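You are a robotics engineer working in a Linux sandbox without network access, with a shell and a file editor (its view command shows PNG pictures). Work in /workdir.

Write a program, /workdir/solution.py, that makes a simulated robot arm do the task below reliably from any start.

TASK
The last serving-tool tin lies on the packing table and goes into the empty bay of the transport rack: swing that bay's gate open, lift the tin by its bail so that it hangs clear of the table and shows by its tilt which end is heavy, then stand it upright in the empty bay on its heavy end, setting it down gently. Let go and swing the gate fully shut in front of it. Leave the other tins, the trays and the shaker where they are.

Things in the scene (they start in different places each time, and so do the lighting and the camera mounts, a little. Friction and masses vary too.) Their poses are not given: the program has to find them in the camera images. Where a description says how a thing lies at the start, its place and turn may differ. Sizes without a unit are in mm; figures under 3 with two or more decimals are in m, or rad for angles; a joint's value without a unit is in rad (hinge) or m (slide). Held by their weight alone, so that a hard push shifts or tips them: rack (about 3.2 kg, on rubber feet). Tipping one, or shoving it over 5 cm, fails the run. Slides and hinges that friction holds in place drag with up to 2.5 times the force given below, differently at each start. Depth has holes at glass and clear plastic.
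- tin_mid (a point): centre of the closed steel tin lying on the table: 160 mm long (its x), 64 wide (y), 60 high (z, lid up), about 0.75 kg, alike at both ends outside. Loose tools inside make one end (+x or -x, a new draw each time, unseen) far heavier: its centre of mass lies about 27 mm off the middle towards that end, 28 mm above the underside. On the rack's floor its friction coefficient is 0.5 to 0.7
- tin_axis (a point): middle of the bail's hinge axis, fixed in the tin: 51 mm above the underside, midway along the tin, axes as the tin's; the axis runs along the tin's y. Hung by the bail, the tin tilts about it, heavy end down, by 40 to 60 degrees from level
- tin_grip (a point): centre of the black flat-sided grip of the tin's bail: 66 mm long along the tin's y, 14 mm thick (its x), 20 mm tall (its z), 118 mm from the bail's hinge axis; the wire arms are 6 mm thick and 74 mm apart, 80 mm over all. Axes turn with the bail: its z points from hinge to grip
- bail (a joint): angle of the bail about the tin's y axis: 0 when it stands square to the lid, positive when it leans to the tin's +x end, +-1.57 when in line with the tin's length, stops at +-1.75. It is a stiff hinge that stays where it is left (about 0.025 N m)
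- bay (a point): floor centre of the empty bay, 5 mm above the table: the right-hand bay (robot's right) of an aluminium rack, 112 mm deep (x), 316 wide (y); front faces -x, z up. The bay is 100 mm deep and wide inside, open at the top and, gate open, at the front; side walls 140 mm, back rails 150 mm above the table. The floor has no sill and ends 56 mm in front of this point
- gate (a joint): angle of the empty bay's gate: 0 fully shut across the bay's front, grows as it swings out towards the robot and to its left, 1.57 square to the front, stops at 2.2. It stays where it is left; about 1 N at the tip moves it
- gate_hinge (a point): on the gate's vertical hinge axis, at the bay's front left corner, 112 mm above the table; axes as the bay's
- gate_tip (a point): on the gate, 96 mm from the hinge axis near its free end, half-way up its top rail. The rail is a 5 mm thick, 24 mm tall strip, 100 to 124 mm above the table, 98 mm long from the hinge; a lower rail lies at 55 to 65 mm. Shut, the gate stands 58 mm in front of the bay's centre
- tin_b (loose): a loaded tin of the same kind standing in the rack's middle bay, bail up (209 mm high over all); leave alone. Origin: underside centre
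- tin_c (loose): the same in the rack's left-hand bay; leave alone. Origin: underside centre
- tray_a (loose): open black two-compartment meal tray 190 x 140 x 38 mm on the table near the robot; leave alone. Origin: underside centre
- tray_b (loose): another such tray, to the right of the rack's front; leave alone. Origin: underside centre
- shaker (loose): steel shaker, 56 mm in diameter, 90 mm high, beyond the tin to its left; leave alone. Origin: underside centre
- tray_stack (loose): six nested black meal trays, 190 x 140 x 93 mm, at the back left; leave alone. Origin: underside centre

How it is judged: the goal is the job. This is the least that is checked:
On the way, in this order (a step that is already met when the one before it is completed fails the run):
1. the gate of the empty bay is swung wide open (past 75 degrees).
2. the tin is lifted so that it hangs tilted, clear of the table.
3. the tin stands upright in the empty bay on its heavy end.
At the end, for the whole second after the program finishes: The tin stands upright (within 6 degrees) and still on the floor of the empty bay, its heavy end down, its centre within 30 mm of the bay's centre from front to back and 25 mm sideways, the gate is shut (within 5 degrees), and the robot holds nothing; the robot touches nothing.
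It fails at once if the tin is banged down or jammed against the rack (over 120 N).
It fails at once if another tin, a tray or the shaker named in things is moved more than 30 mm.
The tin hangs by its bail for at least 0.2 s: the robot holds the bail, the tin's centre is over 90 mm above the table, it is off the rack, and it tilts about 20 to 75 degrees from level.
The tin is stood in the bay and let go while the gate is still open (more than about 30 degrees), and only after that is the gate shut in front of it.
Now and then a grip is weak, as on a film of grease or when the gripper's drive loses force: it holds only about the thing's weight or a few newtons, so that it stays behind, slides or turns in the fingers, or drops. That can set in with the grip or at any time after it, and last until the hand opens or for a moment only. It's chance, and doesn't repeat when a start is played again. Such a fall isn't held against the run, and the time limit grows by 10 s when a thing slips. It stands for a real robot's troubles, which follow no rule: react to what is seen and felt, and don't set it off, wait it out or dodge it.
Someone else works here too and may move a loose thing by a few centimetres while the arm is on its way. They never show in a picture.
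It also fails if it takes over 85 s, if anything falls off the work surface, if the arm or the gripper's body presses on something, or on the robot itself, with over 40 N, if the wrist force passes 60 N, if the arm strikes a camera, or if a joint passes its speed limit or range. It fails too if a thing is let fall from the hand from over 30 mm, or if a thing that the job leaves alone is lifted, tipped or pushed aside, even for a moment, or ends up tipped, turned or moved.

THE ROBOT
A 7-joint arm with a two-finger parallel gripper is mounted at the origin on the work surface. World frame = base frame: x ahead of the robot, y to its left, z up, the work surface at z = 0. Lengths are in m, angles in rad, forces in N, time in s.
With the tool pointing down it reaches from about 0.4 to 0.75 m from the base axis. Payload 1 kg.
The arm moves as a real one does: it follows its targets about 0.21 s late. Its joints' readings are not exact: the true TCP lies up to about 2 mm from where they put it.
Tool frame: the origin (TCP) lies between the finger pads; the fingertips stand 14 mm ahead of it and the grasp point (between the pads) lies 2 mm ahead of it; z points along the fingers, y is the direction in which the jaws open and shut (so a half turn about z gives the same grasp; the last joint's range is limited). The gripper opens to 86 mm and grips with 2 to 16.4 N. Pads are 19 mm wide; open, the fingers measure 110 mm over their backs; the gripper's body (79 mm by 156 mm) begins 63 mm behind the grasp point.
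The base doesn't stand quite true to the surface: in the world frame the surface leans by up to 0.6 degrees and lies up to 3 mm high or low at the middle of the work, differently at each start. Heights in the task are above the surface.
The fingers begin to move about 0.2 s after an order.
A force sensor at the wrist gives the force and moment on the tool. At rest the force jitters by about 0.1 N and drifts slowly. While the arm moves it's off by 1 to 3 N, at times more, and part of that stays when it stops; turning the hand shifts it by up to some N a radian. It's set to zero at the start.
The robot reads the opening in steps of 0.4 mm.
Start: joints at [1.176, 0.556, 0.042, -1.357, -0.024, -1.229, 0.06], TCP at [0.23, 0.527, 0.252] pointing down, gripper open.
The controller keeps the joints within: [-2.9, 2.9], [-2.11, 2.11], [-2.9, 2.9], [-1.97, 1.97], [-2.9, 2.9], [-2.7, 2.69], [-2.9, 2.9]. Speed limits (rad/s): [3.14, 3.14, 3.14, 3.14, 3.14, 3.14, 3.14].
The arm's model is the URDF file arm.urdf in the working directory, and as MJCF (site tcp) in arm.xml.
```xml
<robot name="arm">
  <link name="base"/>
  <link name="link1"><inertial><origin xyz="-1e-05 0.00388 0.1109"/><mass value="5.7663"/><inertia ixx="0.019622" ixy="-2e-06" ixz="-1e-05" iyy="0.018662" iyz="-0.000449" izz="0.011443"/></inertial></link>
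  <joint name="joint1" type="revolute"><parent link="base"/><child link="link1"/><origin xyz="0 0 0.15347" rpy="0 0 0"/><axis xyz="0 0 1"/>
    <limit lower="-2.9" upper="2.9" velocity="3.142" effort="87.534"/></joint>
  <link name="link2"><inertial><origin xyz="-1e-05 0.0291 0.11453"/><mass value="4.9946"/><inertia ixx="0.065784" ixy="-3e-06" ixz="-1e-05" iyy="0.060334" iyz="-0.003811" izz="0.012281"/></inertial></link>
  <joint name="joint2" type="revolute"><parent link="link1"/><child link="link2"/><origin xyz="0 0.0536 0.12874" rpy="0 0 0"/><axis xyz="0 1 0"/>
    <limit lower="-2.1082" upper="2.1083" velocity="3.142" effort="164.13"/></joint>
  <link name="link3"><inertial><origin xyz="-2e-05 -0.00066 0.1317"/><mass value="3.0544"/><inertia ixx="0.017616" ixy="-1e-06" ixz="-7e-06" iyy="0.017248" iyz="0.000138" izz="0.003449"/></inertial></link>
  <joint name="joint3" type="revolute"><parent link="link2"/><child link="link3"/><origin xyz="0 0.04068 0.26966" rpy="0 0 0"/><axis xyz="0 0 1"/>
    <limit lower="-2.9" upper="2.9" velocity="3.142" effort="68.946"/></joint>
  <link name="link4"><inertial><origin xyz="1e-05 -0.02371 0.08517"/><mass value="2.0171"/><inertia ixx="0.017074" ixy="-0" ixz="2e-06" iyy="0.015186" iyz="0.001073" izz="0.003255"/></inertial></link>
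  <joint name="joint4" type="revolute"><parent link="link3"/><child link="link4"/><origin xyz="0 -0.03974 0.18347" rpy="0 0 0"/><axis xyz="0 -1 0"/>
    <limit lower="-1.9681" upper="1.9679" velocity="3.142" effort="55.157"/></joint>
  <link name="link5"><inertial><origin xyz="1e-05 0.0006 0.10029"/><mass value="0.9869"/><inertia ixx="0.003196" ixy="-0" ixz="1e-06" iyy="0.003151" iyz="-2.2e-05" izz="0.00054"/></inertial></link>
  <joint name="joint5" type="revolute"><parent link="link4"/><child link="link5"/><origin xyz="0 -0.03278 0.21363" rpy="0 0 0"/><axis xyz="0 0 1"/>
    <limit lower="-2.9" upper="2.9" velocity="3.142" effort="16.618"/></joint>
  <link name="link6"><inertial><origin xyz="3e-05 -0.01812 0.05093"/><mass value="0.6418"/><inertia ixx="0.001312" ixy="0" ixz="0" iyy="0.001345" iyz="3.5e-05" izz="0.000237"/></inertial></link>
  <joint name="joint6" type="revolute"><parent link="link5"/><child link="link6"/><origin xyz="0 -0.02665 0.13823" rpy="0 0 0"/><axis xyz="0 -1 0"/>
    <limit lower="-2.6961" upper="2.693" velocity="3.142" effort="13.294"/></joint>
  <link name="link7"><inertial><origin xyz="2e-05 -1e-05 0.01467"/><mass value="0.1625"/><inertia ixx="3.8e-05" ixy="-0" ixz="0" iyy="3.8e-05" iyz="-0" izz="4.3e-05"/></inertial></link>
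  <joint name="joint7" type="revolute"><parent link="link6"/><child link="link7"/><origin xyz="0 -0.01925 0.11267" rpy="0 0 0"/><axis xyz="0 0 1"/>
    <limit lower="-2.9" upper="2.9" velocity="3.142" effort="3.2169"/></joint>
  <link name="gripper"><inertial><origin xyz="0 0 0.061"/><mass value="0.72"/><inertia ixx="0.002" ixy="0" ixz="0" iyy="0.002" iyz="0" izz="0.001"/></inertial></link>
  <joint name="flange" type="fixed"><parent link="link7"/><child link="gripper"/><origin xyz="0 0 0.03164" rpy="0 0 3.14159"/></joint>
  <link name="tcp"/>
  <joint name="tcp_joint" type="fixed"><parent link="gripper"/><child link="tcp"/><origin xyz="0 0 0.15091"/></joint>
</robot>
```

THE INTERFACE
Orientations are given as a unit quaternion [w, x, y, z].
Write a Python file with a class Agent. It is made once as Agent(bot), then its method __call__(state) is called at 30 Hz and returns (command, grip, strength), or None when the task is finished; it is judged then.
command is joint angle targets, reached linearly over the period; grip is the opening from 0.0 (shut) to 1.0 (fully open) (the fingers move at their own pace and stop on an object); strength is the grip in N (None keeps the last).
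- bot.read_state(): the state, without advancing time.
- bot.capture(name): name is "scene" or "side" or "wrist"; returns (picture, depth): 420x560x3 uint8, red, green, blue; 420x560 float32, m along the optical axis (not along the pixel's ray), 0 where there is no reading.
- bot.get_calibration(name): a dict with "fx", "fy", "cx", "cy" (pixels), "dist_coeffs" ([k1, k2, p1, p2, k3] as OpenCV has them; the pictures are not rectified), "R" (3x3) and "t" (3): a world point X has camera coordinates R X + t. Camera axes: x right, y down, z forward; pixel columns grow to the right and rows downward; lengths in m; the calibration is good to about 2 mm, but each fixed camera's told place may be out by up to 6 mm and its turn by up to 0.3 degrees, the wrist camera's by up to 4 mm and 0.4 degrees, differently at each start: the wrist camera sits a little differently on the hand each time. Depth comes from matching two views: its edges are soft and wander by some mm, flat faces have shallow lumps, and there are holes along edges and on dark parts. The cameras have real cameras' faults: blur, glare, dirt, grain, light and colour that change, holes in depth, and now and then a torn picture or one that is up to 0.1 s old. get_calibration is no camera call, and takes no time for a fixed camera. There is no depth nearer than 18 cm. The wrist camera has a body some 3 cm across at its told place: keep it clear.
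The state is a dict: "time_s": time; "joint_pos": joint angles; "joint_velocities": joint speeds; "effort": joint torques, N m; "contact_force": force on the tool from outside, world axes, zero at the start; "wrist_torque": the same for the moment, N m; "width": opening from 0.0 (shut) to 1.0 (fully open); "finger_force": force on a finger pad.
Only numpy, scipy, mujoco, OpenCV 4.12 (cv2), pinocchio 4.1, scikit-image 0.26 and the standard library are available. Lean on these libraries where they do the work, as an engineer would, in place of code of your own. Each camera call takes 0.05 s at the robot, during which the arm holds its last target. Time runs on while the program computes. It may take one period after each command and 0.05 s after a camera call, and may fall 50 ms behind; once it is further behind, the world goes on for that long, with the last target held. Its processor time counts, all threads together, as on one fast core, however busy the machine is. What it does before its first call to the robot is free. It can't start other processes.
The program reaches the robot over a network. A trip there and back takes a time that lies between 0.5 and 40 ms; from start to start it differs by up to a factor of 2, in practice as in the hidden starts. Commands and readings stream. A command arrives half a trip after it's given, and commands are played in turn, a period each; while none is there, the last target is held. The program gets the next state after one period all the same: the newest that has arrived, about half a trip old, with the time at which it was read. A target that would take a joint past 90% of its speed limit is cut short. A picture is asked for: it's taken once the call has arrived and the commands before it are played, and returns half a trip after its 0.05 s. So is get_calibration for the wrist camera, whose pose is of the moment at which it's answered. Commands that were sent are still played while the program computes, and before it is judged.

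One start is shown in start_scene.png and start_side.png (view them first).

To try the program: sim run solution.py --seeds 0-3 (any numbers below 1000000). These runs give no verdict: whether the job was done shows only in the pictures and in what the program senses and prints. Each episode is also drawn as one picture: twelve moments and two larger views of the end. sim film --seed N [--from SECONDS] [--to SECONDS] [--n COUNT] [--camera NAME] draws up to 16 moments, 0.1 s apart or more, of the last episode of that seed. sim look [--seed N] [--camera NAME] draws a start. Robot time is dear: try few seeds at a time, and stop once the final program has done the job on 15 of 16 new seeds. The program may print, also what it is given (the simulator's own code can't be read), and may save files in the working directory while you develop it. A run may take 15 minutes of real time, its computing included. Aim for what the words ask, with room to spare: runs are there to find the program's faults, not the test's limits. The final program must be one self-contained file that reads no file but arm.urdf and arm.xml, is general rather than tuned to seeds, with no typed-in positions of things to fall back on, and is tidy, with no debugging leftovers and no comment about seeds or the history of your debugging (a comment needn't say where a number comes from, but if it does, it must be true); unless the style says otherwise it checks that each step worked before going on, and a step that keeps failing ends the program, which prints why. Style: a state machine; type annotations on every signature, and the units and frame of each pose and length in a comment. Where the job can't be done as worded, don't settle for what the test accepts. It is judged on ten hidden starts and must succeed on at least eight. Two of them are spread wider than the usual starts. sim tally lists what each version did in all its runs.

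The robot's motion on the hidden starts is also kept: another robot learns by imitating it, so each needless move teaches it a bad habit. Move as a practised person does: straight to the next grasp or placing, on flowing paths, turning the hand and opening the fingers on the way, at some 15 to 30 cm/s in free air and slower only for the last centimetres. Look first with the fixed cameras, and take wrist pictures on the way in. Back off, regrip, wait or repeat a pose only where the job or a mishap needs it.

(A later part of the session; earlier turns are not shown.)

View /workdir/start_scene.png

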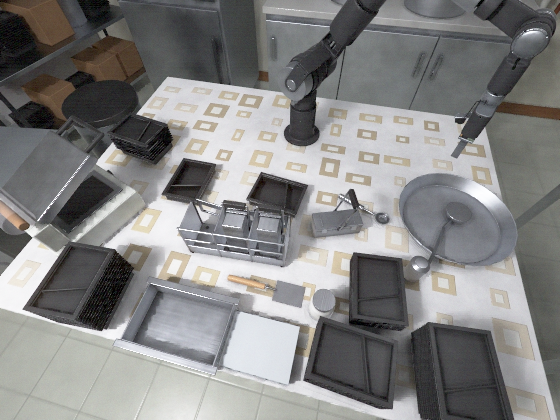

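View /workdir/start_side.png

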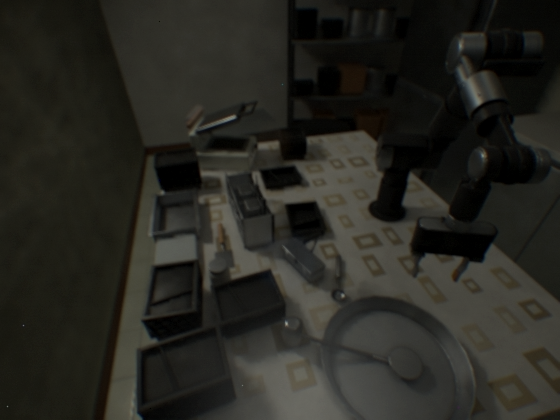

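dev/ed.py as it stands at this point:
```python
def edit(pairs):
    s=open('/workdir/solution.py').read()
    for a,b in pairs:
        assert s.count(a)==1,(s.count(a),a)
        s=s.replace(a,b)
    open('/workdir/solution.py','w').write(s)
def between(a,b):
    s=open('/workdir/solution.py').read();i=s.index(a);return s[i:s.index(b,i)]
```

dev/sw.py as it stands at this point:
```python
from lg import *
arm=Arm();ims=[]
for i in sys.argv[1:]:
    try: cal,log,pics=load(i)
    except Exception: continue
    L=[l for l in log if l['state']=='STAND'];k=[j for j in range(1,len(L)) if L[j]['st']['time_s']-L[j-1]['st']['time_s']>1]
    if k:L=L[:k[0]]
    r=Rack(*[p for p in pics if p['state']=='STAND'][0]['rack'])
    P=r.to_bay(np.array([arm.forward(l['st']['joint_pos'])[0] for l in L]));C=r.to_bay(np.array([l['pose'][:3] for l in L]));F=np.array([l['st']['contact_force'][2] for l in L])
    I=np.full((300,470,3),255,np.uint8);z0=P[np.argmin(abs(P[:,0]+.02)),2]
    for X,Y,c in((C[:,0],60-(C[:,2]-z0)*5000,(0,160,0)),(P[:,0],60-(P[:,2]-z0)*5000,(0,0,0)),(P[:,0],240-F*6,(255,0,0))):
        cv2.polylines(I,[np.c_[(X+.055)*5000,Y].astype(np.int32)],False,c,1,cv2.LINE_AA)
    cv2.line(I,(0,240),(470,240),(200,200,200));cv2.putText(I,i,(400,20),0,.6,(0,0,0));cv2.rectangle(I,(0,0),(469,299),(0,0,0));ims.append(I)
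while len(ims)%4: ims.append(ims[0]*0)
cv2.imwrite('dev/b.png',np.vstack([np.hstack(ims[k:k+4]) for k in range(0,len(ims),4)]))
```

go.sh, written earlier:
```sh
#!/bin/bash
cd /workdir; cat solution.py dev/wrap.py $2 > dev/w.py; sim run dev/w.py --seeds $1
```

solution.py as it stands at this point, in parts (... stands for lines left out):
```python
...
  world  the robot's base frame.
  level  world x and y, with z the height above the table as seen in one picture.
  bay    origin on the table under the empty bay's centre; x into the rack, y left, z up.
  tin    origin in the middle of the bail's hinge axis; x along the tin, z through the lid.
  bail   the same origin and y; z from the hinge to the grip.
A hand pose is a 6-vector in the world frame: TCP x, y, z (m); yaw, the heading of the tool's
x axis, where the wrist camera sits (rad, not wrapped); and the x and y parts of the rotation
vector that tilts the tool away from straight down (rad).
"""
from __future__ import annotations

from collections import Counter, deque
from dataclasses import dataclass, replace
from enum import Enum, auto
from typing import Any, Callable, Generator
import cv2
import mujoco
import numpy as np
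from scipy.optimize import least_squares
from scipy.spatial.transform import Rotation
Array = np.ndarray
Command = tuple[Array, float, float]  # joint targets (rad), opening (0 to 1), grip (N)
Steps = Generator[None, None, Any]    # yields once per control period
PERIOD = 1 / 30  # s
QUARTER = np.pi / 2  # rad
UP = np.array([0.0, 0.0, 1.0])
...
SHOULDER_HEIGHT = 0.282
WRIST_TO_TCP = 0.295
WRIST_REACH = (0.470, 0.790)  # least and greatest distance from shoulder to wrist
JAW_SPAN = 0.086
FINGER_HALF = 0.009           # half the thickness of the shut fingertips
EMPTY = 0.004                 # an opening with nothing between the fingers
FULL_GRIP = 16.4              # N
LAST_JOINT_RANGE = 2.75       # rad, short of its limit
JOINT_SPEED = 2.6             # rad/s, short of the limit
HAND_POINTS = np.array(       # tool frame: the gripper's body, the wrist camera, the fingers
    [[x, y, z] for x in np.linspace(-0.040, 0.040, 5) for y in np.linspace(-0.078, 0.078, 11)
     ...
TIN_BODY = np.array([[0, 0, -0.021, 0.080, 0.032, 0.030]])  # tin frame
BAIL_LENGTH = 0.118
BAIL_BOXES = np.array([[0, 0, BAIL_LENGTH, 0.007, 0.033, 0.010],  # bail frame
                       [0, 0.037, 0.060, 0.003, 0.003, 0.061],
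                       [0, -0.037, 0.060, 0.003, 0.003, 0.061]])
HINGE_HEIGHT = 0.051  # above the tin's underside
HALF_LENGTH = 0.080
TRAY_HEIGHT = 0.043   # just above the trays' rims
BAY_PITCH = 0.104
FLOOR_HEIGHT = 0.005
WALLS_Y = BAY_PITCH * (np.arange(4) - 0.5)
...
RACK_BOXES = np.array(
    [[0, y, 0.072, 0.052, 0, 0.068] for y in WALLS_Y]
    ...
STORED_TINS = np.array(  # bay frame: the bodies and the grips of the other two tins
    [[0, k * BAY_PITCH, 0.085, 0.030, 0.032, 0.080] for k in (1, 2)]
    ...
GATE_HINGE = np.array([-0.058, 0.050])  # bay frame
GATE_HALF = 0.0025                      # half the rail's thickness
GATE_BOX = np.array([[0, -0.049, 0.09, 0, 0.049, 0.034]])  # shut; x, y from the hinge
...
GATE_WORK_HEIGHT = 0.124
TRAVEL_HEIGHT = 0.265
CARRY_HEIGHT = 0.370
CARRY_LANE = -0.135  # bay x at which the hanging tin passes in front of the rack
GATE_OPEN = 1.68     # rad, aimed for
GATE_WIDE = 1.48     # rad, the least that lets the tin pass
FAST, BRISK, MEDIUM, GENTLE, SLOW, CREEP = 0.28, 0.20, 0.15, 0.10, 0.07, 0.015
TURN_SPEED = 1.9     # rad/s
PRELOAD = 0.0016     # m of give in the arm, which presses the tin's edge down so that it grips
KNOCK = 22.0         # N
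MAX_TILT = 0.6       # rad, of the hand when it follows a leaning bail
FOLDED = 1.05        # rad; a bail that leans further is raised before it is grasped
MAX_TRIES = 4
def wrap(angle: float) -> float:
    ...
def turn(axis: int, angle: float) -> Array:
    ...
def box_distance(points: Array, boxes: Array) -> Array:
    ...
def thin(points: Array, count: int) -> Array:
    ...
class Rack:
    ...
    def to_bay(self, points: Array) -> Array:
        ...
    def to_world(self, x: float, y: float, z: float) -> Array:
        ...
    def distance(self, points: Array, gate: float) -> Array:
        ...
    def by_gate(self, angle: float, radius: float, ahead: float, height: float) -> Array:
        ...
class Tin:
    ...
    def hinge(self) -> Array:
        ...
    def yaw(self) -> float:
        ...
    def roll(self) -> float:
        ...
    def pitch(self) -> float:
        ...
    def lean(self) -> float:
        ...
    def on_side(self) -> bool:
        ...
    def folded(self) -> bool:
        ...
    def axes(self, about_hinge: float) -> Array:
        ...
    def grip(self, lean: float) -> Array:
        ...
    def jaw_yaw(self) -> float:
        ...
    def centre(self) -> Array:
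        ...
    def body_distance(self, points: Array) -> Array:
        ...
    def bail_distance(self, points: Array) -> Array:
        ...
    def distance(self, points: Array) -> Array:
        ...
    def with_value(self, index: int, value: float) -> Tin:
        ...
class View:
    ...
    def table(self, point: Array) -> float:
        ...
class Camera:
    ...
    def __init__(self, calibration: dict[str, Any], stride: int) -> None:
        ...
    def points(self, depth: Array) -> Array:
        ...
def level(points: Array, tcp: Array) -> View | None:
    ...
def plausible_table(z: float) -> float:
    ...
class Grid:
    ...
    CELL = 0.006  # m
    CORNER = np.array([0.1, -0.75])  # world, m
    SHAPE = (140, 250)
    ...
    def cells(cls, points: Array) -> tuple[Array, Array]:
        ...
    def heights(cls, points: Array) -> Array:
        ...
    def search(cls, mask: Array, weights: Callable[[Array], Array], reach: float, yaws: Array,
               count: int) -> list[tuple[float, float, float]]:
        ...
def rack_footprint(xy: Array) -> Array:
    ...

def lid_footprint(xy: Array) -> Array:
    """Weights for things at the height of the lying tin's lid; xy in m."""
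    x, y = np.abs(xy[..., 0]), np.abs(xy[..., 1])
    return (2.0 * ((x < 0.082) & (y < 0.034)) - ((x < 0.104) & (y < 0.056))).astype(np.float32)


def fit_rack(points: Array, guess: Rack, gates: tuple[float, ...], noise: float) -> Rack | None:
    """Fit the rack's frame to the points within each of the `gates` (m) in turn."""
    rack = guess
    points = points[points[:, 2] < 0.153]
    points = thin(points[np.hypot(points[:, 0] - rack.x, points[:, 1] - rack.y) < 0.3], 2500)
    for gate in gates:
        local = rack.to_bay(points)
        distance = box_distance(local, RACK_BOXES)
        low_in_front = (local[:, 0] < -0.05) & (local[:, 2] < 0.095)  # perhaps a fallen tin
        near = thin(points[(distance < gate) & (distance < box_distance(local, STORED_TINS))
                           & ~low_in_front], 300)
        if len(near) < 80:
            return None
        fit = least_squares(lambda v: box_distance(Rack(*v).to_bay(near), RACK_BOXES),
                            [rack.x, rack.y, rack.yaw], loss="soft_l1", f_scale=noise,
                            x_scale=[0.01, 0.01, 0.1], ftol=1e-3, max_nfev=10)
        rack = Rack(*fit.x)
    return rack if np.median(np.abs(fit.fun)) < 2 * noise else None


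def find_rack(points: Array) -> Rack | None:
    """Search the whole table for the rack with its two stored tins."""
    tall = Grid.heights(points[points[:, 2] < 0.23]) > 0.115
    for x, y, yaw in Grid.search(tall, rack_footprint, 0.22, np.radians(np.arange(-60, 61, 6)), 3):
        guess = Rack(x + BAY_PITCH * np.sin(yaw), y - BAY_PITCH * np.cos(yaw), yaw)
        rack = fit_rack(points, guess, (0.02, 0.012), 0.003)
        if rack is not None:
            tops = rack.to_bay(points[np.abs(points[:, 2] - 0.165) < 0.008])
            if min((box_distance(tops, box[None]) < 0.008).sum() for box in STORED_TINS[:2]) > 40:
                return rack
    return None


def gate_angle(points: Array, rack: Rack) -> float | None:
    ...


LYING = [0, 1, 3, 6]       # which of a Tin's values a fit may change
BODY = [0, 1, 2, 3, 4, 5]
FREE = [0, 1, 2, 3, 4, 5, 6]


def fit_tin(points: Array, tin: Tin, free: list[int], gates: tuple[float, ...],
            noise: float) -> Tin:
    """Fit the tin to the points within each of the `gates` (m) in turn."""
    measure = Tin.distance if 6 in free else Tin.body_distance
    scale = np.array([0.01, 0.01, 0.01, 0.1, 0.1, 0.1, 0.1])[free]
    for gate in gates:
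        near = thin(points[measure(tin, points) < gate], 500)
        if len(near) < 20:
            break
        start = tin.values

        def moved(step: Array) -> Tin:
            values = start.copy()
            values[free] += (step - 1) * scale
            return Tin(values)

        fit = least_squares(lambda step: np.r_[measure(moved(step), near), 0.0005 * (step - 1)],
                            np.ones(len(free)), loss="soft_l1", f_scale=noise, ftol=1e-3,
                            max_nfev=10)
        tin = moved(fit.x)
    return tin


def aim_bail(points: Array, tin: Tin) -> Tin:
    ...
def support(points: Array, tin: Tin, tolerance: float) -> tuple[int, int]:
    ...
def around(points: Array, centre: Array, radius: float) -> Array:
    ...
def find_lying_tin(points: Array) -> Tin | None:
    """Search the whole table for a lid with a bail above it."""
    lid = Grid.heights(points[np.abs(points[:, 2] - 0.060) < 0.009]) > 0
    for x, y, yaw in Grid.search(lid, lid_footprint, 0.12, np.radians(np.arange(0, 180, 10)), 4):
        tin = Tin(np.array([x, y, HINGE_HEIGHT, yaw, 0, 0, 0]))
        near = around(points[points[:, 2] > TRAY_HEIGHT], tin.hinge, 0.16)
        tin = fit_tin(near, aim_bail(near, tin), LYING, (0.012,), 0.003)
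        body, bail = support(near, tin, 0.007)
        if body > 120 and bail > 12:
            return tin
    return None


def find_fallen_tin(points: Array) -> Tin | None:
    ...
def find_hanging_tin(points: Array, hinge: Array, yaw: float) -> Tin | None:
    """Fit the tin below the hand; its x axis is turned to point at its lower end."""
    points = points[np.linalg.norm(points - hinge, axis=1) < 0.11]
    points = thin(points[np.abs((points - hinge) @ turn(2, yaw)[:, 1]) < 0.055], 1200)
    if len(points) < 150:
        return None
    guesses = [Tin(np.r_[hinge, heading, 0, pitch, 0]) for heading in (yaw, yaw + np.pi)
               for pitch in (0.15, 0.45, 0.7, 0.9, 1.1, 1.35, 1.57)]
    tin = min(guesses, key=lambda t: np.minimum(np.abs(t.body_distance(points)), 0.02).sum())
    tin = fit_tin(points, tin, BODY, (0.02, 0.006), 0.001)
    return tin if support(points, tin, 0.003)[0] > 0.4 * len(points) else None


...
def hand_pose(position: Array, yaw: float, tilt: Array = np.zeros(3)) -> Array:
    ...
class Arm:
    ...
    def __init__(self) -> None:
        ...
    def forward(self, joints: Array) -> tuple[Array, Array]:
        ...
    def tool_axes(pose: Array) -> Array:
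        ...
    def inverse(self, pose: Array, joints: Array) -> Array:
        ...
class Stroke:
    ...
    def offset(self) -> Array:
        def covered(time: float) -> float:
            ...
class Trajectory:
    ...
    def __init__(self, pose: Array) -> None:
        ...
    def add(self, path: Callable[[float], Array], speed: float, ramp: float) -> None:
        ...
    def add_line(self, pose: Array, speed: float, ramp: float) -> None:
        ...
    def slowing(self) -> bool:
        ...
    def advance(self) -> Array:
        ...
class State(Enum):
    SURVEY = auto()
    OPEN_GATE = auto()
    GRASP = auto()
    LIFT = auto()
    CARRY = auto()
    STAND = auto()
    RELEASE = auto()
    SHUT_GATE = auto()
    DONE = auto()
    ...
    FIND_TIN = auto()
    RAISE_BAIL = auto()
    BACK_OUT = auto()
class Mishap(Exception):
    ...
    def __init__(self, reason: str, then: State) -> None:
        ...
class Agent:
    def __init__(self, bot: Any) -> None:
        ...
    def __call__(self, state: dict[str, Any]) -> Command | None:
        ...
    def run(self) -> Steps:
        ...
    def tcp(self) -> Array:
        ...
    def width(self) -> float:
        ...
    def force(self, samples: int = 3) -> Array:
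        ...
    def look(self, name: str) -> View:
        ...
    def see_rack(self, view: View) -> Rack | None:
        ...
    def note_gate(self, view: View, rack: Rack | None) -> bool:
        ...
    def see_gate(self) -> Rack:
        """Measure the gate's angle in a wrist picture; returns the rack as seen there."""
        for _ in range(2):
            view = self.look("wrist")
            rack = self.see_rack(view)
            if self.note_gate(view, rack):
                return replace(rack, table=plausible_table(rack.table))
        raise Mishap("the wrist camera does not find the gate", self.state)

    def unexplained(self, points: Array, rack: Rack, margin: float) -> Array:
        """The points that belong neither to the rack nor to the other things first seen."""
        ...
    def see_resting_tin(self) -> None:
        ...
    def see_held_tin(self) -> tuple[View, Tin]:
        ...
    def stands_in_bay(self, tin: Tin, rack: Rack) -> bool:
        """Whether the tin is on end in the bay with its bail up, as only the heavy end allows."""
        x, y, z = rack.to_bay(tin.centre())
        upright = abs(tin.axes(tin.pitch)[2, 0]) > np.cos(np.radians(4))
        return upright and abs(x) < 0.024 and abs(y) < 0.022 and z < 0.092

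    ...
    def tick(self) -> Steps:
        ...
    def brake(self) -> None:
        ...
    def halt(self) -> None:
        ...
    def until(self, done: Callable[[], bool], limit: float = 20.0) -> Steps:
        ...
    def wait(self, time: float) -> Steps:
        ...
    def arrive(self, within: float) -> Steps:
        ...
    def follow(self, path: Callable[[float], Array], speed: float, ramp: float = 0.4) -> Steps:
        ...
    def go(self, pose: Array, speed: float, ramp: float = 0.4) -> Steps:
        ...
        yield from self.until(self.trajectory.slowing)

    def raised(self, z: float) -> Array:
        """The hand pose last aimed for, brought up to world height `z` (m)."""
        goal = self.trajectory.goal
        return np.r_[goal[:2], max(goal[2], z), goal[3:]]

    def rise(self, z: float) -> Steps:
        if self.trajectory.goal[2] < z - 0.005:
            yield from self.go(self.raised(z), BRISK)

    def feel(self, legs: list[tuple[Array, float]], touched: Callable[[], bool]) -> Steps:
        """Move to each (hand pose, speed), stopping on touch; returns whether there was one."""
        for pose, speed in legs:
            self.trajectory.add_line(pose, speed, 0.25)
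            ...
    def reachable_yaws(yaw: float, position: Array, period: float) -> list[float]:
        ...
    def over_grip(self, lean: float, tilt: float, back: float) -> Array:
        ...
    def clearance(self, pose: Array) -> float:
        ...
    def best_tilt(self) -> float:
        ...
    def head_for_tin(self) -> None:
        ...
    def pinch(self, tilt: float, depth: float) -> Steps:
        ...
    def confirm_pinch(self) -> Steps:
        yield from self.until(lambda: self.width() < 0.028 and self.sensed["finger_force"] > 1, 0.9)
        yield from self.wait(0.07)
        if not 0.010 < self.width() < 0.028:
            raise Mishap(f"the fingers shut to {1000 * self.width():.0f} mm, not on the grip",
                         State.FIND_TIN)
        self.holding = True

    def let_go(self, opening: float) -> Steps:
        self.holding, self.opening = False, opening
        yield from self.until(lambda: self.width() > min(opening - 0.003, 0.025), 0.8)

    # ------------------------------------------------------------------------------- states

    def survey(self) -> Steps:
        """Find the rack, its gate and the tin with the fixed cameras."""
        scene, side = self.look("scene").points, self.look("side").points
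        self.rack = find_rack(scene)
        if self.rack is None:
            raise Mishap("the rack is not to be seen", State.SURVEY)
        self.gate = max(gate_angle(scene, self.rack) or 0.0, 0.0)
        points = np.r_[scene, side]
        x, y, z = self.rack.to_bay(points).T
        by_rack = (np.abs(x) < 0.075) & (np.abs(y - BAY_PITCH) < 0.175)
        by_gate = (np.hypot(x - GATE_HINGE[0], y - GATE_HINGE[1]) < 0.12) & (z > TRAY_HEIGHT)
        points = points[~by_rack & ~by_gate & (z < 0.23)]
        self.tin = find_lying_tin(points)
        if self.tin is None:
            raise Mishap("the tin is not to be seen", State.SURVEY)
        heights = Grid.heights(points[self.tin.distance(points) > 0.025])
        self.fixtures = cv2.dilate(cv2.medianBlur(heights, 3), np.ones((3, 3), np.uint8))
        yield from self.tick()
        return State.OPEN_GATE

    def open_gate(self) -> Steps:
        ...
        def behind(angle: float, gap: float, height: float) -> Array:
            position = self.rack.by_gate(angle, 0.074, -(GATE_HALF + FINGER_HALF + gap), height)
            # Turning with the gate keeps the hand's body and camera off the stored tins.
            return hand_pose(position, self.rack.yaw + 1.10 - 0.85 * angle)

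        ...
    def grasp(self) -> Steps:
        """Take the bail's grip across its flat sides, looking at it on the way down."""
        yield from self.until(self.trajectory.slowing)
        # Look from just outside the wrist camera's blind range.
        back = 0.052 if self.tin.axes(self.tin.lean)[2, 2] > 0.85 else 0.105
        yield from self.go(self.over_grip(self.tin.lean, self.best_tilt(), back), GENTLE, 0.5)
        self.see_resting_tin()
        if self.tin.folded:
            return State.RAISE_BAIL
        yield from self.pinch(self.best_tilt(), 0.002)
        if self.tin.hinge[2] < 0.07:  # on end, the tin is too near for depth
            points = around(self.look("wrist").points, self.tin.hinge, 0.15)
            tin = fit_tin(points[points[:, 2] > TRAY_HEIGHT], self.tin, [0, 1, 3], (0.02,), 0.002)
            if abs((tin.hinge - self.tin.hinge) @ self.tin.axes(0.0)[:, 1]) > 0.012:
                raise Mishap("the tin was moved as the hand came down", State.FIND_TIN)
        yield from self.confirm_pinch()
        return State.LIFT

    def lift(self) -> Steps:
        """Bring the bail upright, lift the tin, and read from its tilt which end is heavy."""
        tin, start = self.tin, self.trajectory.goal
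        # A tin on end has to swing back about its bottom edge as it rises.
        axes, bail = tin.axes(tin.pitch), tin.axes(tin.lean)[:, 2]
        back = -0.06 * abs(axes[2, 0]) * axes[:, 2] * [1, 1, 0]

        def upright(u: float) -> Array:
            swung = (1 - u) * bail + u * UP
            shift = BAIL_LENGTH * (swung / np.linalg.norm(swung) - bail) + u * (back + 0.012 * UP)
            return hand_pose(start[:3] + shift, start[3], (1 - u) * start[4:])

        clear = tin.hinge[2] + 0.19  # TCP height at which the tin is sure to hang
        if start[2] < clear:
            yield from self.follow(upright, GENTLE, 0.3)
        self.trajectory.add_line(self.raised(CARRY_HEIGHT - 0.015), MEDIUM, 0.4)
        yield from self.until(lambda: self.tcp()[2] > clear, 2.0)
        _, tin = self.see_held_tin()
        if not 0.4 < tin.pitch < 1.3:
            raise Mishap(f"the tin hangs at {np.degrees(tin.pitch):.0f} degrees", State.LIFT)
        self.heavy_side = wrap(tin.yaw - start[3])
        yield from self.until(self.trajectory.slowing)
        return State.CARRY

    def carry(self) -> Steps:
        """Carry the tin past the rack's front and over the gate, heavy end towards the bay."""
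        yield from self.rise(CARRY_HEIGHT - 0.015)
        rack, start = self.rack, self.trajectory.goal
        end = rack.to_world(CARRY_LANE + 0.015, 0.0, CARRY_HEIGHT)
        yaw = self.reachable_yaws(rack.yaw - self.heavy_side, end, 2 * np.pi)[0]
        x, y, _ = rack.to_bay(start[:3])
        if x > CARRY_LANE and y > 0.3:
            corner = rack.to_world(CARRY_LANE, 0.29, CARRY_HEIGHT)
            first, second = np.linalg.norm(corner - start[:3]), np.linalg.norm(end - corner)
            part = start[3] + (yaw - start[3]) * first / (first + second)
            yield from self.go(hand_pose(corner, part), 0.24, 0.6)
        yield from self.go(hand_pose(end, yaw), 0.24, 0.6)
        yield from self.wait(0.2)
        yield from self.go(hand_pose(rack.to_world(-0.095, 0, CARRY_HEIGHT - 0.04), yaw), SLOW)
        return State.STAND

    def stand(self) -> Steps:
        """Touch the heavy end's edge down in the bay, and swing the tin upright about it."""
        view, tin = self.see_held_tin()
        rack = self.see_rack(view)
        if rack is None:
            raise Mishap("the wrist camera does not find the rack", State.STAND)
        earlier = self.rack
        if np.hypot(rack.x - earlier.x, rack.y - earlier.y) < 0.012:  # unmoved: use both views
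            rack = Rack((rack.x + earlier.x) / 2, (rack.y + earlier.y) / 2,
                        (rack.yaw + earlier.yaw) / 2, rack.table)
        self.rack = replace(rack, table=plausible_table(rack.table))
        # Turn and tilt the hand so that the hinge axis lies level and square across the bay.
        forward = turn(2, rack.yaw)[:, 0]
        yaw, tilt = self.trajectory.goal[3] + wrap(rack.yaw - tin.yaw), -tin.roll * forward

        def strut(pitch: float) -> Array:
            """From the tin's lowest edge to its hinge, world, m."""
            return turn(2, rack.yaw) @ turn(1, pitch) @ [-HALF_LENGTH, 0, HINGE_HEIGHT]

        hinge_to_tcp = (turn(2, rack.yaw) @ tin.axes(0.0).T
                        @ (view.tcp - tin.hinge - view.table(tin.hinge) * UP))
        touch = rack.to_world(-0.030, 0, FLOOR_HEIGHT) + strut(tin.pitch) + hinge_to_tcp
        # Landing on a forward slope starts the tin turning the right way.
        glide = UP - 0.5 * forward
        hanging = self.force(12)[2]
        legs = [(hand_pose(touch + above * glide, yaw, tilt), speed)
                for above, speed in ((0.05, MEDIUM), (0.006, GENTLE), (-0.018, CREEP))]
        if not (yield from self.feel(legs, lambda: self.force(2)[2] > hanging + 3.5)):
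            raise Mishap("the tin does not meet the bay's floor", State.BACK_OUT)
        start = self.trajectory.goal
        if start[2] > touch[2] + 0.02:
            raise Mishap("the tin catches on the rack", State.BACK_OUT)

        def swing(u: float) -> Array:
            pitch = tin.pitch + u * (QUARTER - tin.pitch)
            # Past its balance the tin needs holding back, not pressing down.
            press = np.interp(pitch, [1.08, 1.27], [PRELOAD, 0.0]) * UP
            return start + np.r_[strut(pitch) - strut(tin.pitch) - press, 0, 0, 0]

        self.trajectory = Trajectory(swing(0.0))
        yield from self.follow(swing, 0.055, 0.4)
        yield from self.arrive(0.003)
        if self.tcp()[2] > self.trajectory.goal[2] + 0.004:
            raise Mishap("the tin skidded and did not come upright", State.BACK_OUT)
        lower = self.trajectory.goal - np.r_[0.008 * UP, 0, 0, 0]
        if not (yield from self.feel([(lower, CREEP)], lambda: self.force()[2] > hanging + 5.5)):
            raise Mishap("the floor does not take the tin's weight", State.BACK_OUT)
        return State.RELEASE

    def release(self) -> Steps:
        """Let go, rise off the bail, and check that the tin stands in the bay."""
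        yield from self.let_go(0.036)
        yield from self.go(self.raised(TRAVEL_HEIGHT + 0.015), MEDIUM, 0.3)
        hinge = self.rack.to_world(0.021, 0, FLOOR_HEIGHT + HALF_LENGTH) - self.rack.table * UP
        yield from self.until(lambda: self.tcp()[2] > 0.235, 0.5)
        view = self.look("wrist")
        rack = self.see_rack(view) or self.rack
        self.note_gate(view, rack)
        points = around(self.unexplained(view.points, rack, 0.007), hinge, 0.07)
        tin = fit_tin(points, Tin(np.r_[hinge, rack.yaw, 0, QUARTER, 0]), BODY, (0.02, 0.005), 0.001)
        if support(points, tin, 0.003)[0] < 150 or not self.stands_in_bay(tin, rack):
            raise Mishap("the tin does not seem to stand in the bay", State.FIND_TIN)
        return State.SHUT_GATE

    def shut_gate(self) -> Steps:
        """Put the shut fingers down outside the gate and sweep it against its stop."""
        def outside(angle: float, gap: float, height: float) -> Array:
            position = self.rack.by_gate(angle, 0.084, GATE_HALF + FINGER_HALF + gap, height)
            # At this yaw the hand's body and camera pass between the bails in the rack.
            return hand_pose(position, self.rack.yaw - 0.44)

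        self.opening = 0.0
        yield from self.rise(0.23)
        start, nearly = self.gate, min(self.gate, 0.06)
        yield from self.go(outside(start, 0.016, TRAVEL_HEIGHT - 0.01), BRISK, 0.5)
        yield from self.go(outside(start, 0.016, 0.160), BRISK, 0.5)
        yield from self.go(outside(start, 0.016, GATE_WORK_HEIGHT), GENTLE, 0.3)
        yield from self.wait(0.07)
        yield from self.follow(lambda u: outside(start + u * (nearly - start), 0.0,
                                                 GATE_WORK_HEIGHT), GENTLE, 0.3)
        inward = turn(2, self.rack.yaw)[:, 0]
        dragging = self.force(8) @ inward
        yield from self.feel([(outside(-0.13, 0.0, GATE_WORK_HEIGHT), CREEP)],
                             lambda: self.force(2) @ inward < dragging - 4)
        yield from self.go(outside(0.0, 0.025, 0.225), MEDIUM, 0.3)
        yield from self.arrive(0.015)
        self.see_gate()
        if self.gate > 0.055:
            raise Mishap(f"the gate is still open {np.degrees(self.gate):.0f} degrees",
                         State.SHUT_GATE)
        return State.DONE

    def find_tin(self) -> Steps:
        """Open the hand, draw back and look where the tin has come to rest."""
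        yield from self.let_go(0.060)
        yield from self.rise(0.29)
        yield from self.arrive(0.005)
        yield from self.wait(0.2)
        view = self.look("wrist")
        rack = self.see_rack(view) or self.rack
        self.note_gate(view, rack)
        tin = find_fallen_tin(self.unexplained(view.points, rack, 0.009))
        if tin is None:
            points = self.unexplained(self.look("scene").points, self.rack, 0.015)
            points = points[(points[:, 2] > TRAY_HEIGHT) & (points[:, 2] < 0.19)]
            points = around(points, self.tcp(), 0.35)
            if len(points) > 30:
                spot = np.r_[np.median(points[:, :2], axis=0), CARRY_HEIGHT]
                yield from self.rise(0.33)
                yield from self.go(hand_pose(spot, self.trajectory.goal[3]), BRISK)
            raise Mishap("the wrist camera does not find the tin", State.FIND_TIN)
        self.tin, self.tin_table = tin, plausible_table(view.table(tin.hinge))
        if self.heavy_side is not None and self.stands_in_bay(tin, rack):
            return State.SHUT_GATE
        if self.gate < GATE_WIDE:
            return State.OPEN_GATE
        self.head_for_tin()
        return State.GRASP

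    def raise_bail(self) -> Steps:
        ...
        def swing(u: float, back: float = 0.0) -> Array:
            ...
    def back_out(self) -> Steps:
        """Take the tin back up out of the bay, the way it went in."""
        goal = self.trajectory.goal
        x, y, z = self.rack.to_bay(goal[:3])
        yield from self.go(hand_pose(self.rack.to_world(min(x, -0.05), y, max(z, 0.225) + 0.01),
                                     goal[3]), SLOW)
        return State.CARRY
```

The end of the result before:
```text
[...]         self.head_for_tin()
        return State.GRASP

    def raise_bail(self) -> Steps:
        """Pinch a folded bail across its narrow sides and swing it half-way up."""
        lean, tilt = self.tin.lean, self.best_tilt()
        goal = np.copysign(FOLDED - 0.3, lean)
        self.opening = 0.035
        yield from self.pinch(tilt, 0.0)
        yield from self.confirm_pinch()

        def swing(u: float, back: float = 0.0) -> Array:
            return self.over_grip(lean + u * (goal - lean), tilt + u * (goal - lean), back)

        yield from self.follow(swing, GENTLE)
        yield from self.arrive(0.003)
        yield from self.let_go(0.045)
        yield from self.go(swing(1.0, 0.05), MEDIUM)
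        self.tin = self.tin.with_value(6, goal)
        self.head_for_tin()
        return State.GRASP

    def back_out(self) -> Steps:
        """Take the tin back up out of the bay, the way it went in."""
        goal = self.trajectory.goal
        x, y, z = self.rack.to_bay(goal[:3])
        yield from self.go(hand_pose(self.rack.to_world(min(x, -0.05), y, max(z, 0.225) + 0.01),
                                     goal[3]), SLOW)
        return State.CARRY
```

```bash
cd /workdir/dev; python - <<'E'
from ed import *
edit([
("guess: Rack, gates: tuple","guess: Rack, bands: tuple"),
("Fit the rack's frame to the points within each of the `gates` (m) in turn.","Fit the rack to level-frame points within each of the `bands` (m) of it in turn."),
("    for gate in gates:\n        local","    for band in bands:\n        local"),("(distance < gate)","(distance < band)"),
("free: list[int], gates: tuple","free: list[int], bands: tuple"),
("Fit the tin to the points within each of the `gates` (m) in turn.","Fit the tin to level-frame points within each of the `bands` (m) of it in turn."),
("    for gate in gates:\n        near = thin(points[measure(tin, points) < gate]","    for band in bands:\n        near = thin(points[measure(tin, points) < band]"),
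("body > 120 and bail > 12","body > 300 and bail > 25"),
('''vector that tilts the tool away from straight down (rad).
''','''vector that tilts the tool away from straight down (rad). Points seen by a camera are in the
level frame unless a comment says otherwise.
'''),
('''    """Search the whole table for the rack with''','''    """Search level-frame points (m) of the whole table for the rack with'''),
('''"""Search the whole table for a lid''','''"""Search level-frame points (m) of the whole table for a lid'''),
('''    """Fit the tin below the hand; its x axis is turned to point at its lower end."""''','''    """Fit the tin near a guessed hinge (level frame, m), with its x axis to its lower end.

    `yaw` (rad) is the heading of the tin's length, either way round.
    """'''),
("        return upright and abs(x) < 0.024 and abs(y) < 0.022 and z < 0.092","        inside = abs(x) < 0.024 and abs(y) < 0.022 and z < 0.092  # its centre, bay frame, m\n        return upright and inside and np.cos(tin.lean) > 0"),
('''"""Whether the tin is on end in the bay with its bail up, as only the heavy end allows."""''','''"""Whether the tin is on end in the bay, bail up; hanging folds that to the light end."""'''),
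('''            position = self.rack.by_gate(angle, 0.074''','''            """Hand pose for a gate angle (rad), a gap to the rail and a bay-frame height (m)."""
            position = self.rack.by_gate(angle, 0.074'''),
('''            position = self.rack.by_gate(angle, 0.084''','''            """Hand pose for a gate angle (rad), a gap to the rail and a bay-frame height (m)."""
            position = self.rack.by_gate(angle, 0.084'''),
('''        rack = self.see_rack(view)
        if rack is None:
            raise Mishap("the wrist camera does not find the rack", State.STAND)
''','''        rack = self.see_rack(view)
        if rack is None:
            raise Mishap("the wrist camera does not find the rack", State.STAND)
        if abs(wrap(rack.yaw - tin.yaw)) > 0.3:
            self.heavy_side = wrap(tin.yaw - self.trajectory.goal[3])
            raise Mishap("the heavy end does not point into the bay", State.CARRY)
'''),
('''        hinge_to_tcp = (turn''','''        # World frame, m: how the tin hangs from the hand, and the TCP as the edge lands.
        hinge_to_tcp = (turn'''),
("        hanging = self.force(12)[2]\n","        hanging = self.force(12)[2]  # N, upward\n"),
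('''        tin = fit_tin(points, Tin(np.r_[hinge, rack.yaw, 0, QUARTER, 0]), BODY, (0.02, 0.005), 0.001)
''','''        expected = Tin(np.r_[hinge, rack.yaw, 0, QUARTER, 0])
        tin = fit_tin(points, expected, BODY, (0.02, 0.005), 0.001)
'''),
('''        hinge = self.rack.to_world(0.021,''','''        # Where the hinge should now be, level frame, m.
        hinge = self.rack.to_world(0.021,'''),
("CREEP)],\n                             lambda: self.force(2) @ inward","CREEP)],\n                             lambda: self.force(2) @ inward"),
("        dragging = self.force(8) @ inward\n","        dragging = self.force(8) @ inward  # N\n"),
("        # Look from just outside the wrist camera's blind range.\n","        # Look from this far (m) short of the grip, just outside the camera's blind range.\n"),
("        # A tin on end has to swing back about its bottom edge as it rises.\n","        # A tin on end has to swing back (world, m) about its bottom edge as it rises.\n"),
("# TCP height at which the tin is sure to hang","# TCP world z (m) at which the tin is sure to hang"),
("        x, y, _ = rack.to_bay(start[:3])\n        if x > CARRY_LANE and y > 0.3:","        x, y, _ = rack.to_bay(start[:3])  # bay frame, m\n        if x > CARRY_LANE and y > 0.3:  # round the rack's front left corner"),
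("        end = rack.to_world(CARRY_LANE + 0.015, 0.0, CARRY_HEIGHT)\n","        end = rack.to_world(CARRY_LANE + 0.015, 0.0, CARRY_HEIGHT)  # TCP, world, m\n"),
("        x, y, z = self.rack.to_bay(goal[:3])\n","        x, y, z = self.rack.to_bay(goal[:3])  # bay frame, m\n"),
("        x, y, z = self.rack.to_bay(points).T\n","        x, y, z = self.rack.to_bay(points).T  # bay frame, m\n"),
("CARRY_HEIGHT]\n                yield from self.rise(0.33)","CARRY_HEIGHT]  # world, m\n                yield from self.rise(0.33)"),
("    def rise(self, z: float) -> Steps:\n","    def rise(self, z: float) -> Steps:\n        \"\"\"Go straight up to world height `z` (m), if the hand is lower.\"\"\"\n"),
("    def let_go(self, opening: float) -> Steps:\n","    def let_go(self, opening: float) -> Steps:\n        \"\"\"Open the fingers to `opening` (m), and wait until they are off the grip.\"\"\"\n"),
])
E
cd ..; awk 'length>100{print FILENAME": "FNR}' solution.py; dev/go.sh 17-20 | grep -v -e drawn -e '  \[' -e printed; python dev/sw.py 29 30 31 32; python dev/lg.py 30
```

View /workdir/dev/b.png

View /workdir/dev/a.png

```text
seed 17: ran (26.13 s, 0.18 s of it while the program computed)
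  peaks (forces smoothed over 0.04 s; joint_speed as a share of its limit): {'wrist_N': 8.95, 'joint_speed': 0.61}
    run 32
      stood [-0.8 -0.  89.8] [-0.0019 -0.0023  0.0842]
    The tin stands on its heavy end in the bay, and the gate is shut.
seed 18: ran (25.88 s, 0.23 s of it while the program computed)
  peaks (forces smoothed over 0.04 s; joint_speed as a share of its limit): {'wrist_N': 9.17, 'joint_speed': 0.62}
    run 30
      stood [-7.2 -0.1 89.6] [-0.0005 -0.0031  0.0847]
    The tin stands on its heavy end in the bay, and the gate is shut.
seed 19: ran (26.22 s, 0.2 s of it while the program computed)
  peaks (forces smoothed over 0.04 s; joint_speed as a share of its limit): {'wrist_N': 9.01, 'joint_speed': 0.38}
    run 29
      stood [-8.8 -0.  90.4] [-0.0055 -0.0007  0.0852]
    The tin stands on its heavy end in the bay, and the gate is shut.
seed 20: ran (25.61 s, 0.11 s of it while the program computed)
  peaks (forces smoothed over 0.04 s; joint_speed as a share of its limit): {'wrist_N': 11.12, 'joint_speed': 0.36}
    run 31
      stood [-0.5 -0.3 90.3] [-0.0013  0.0014  0.0845]
    The tin stands on its heavy end in the bay, and the gate is shut.
4 run
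```

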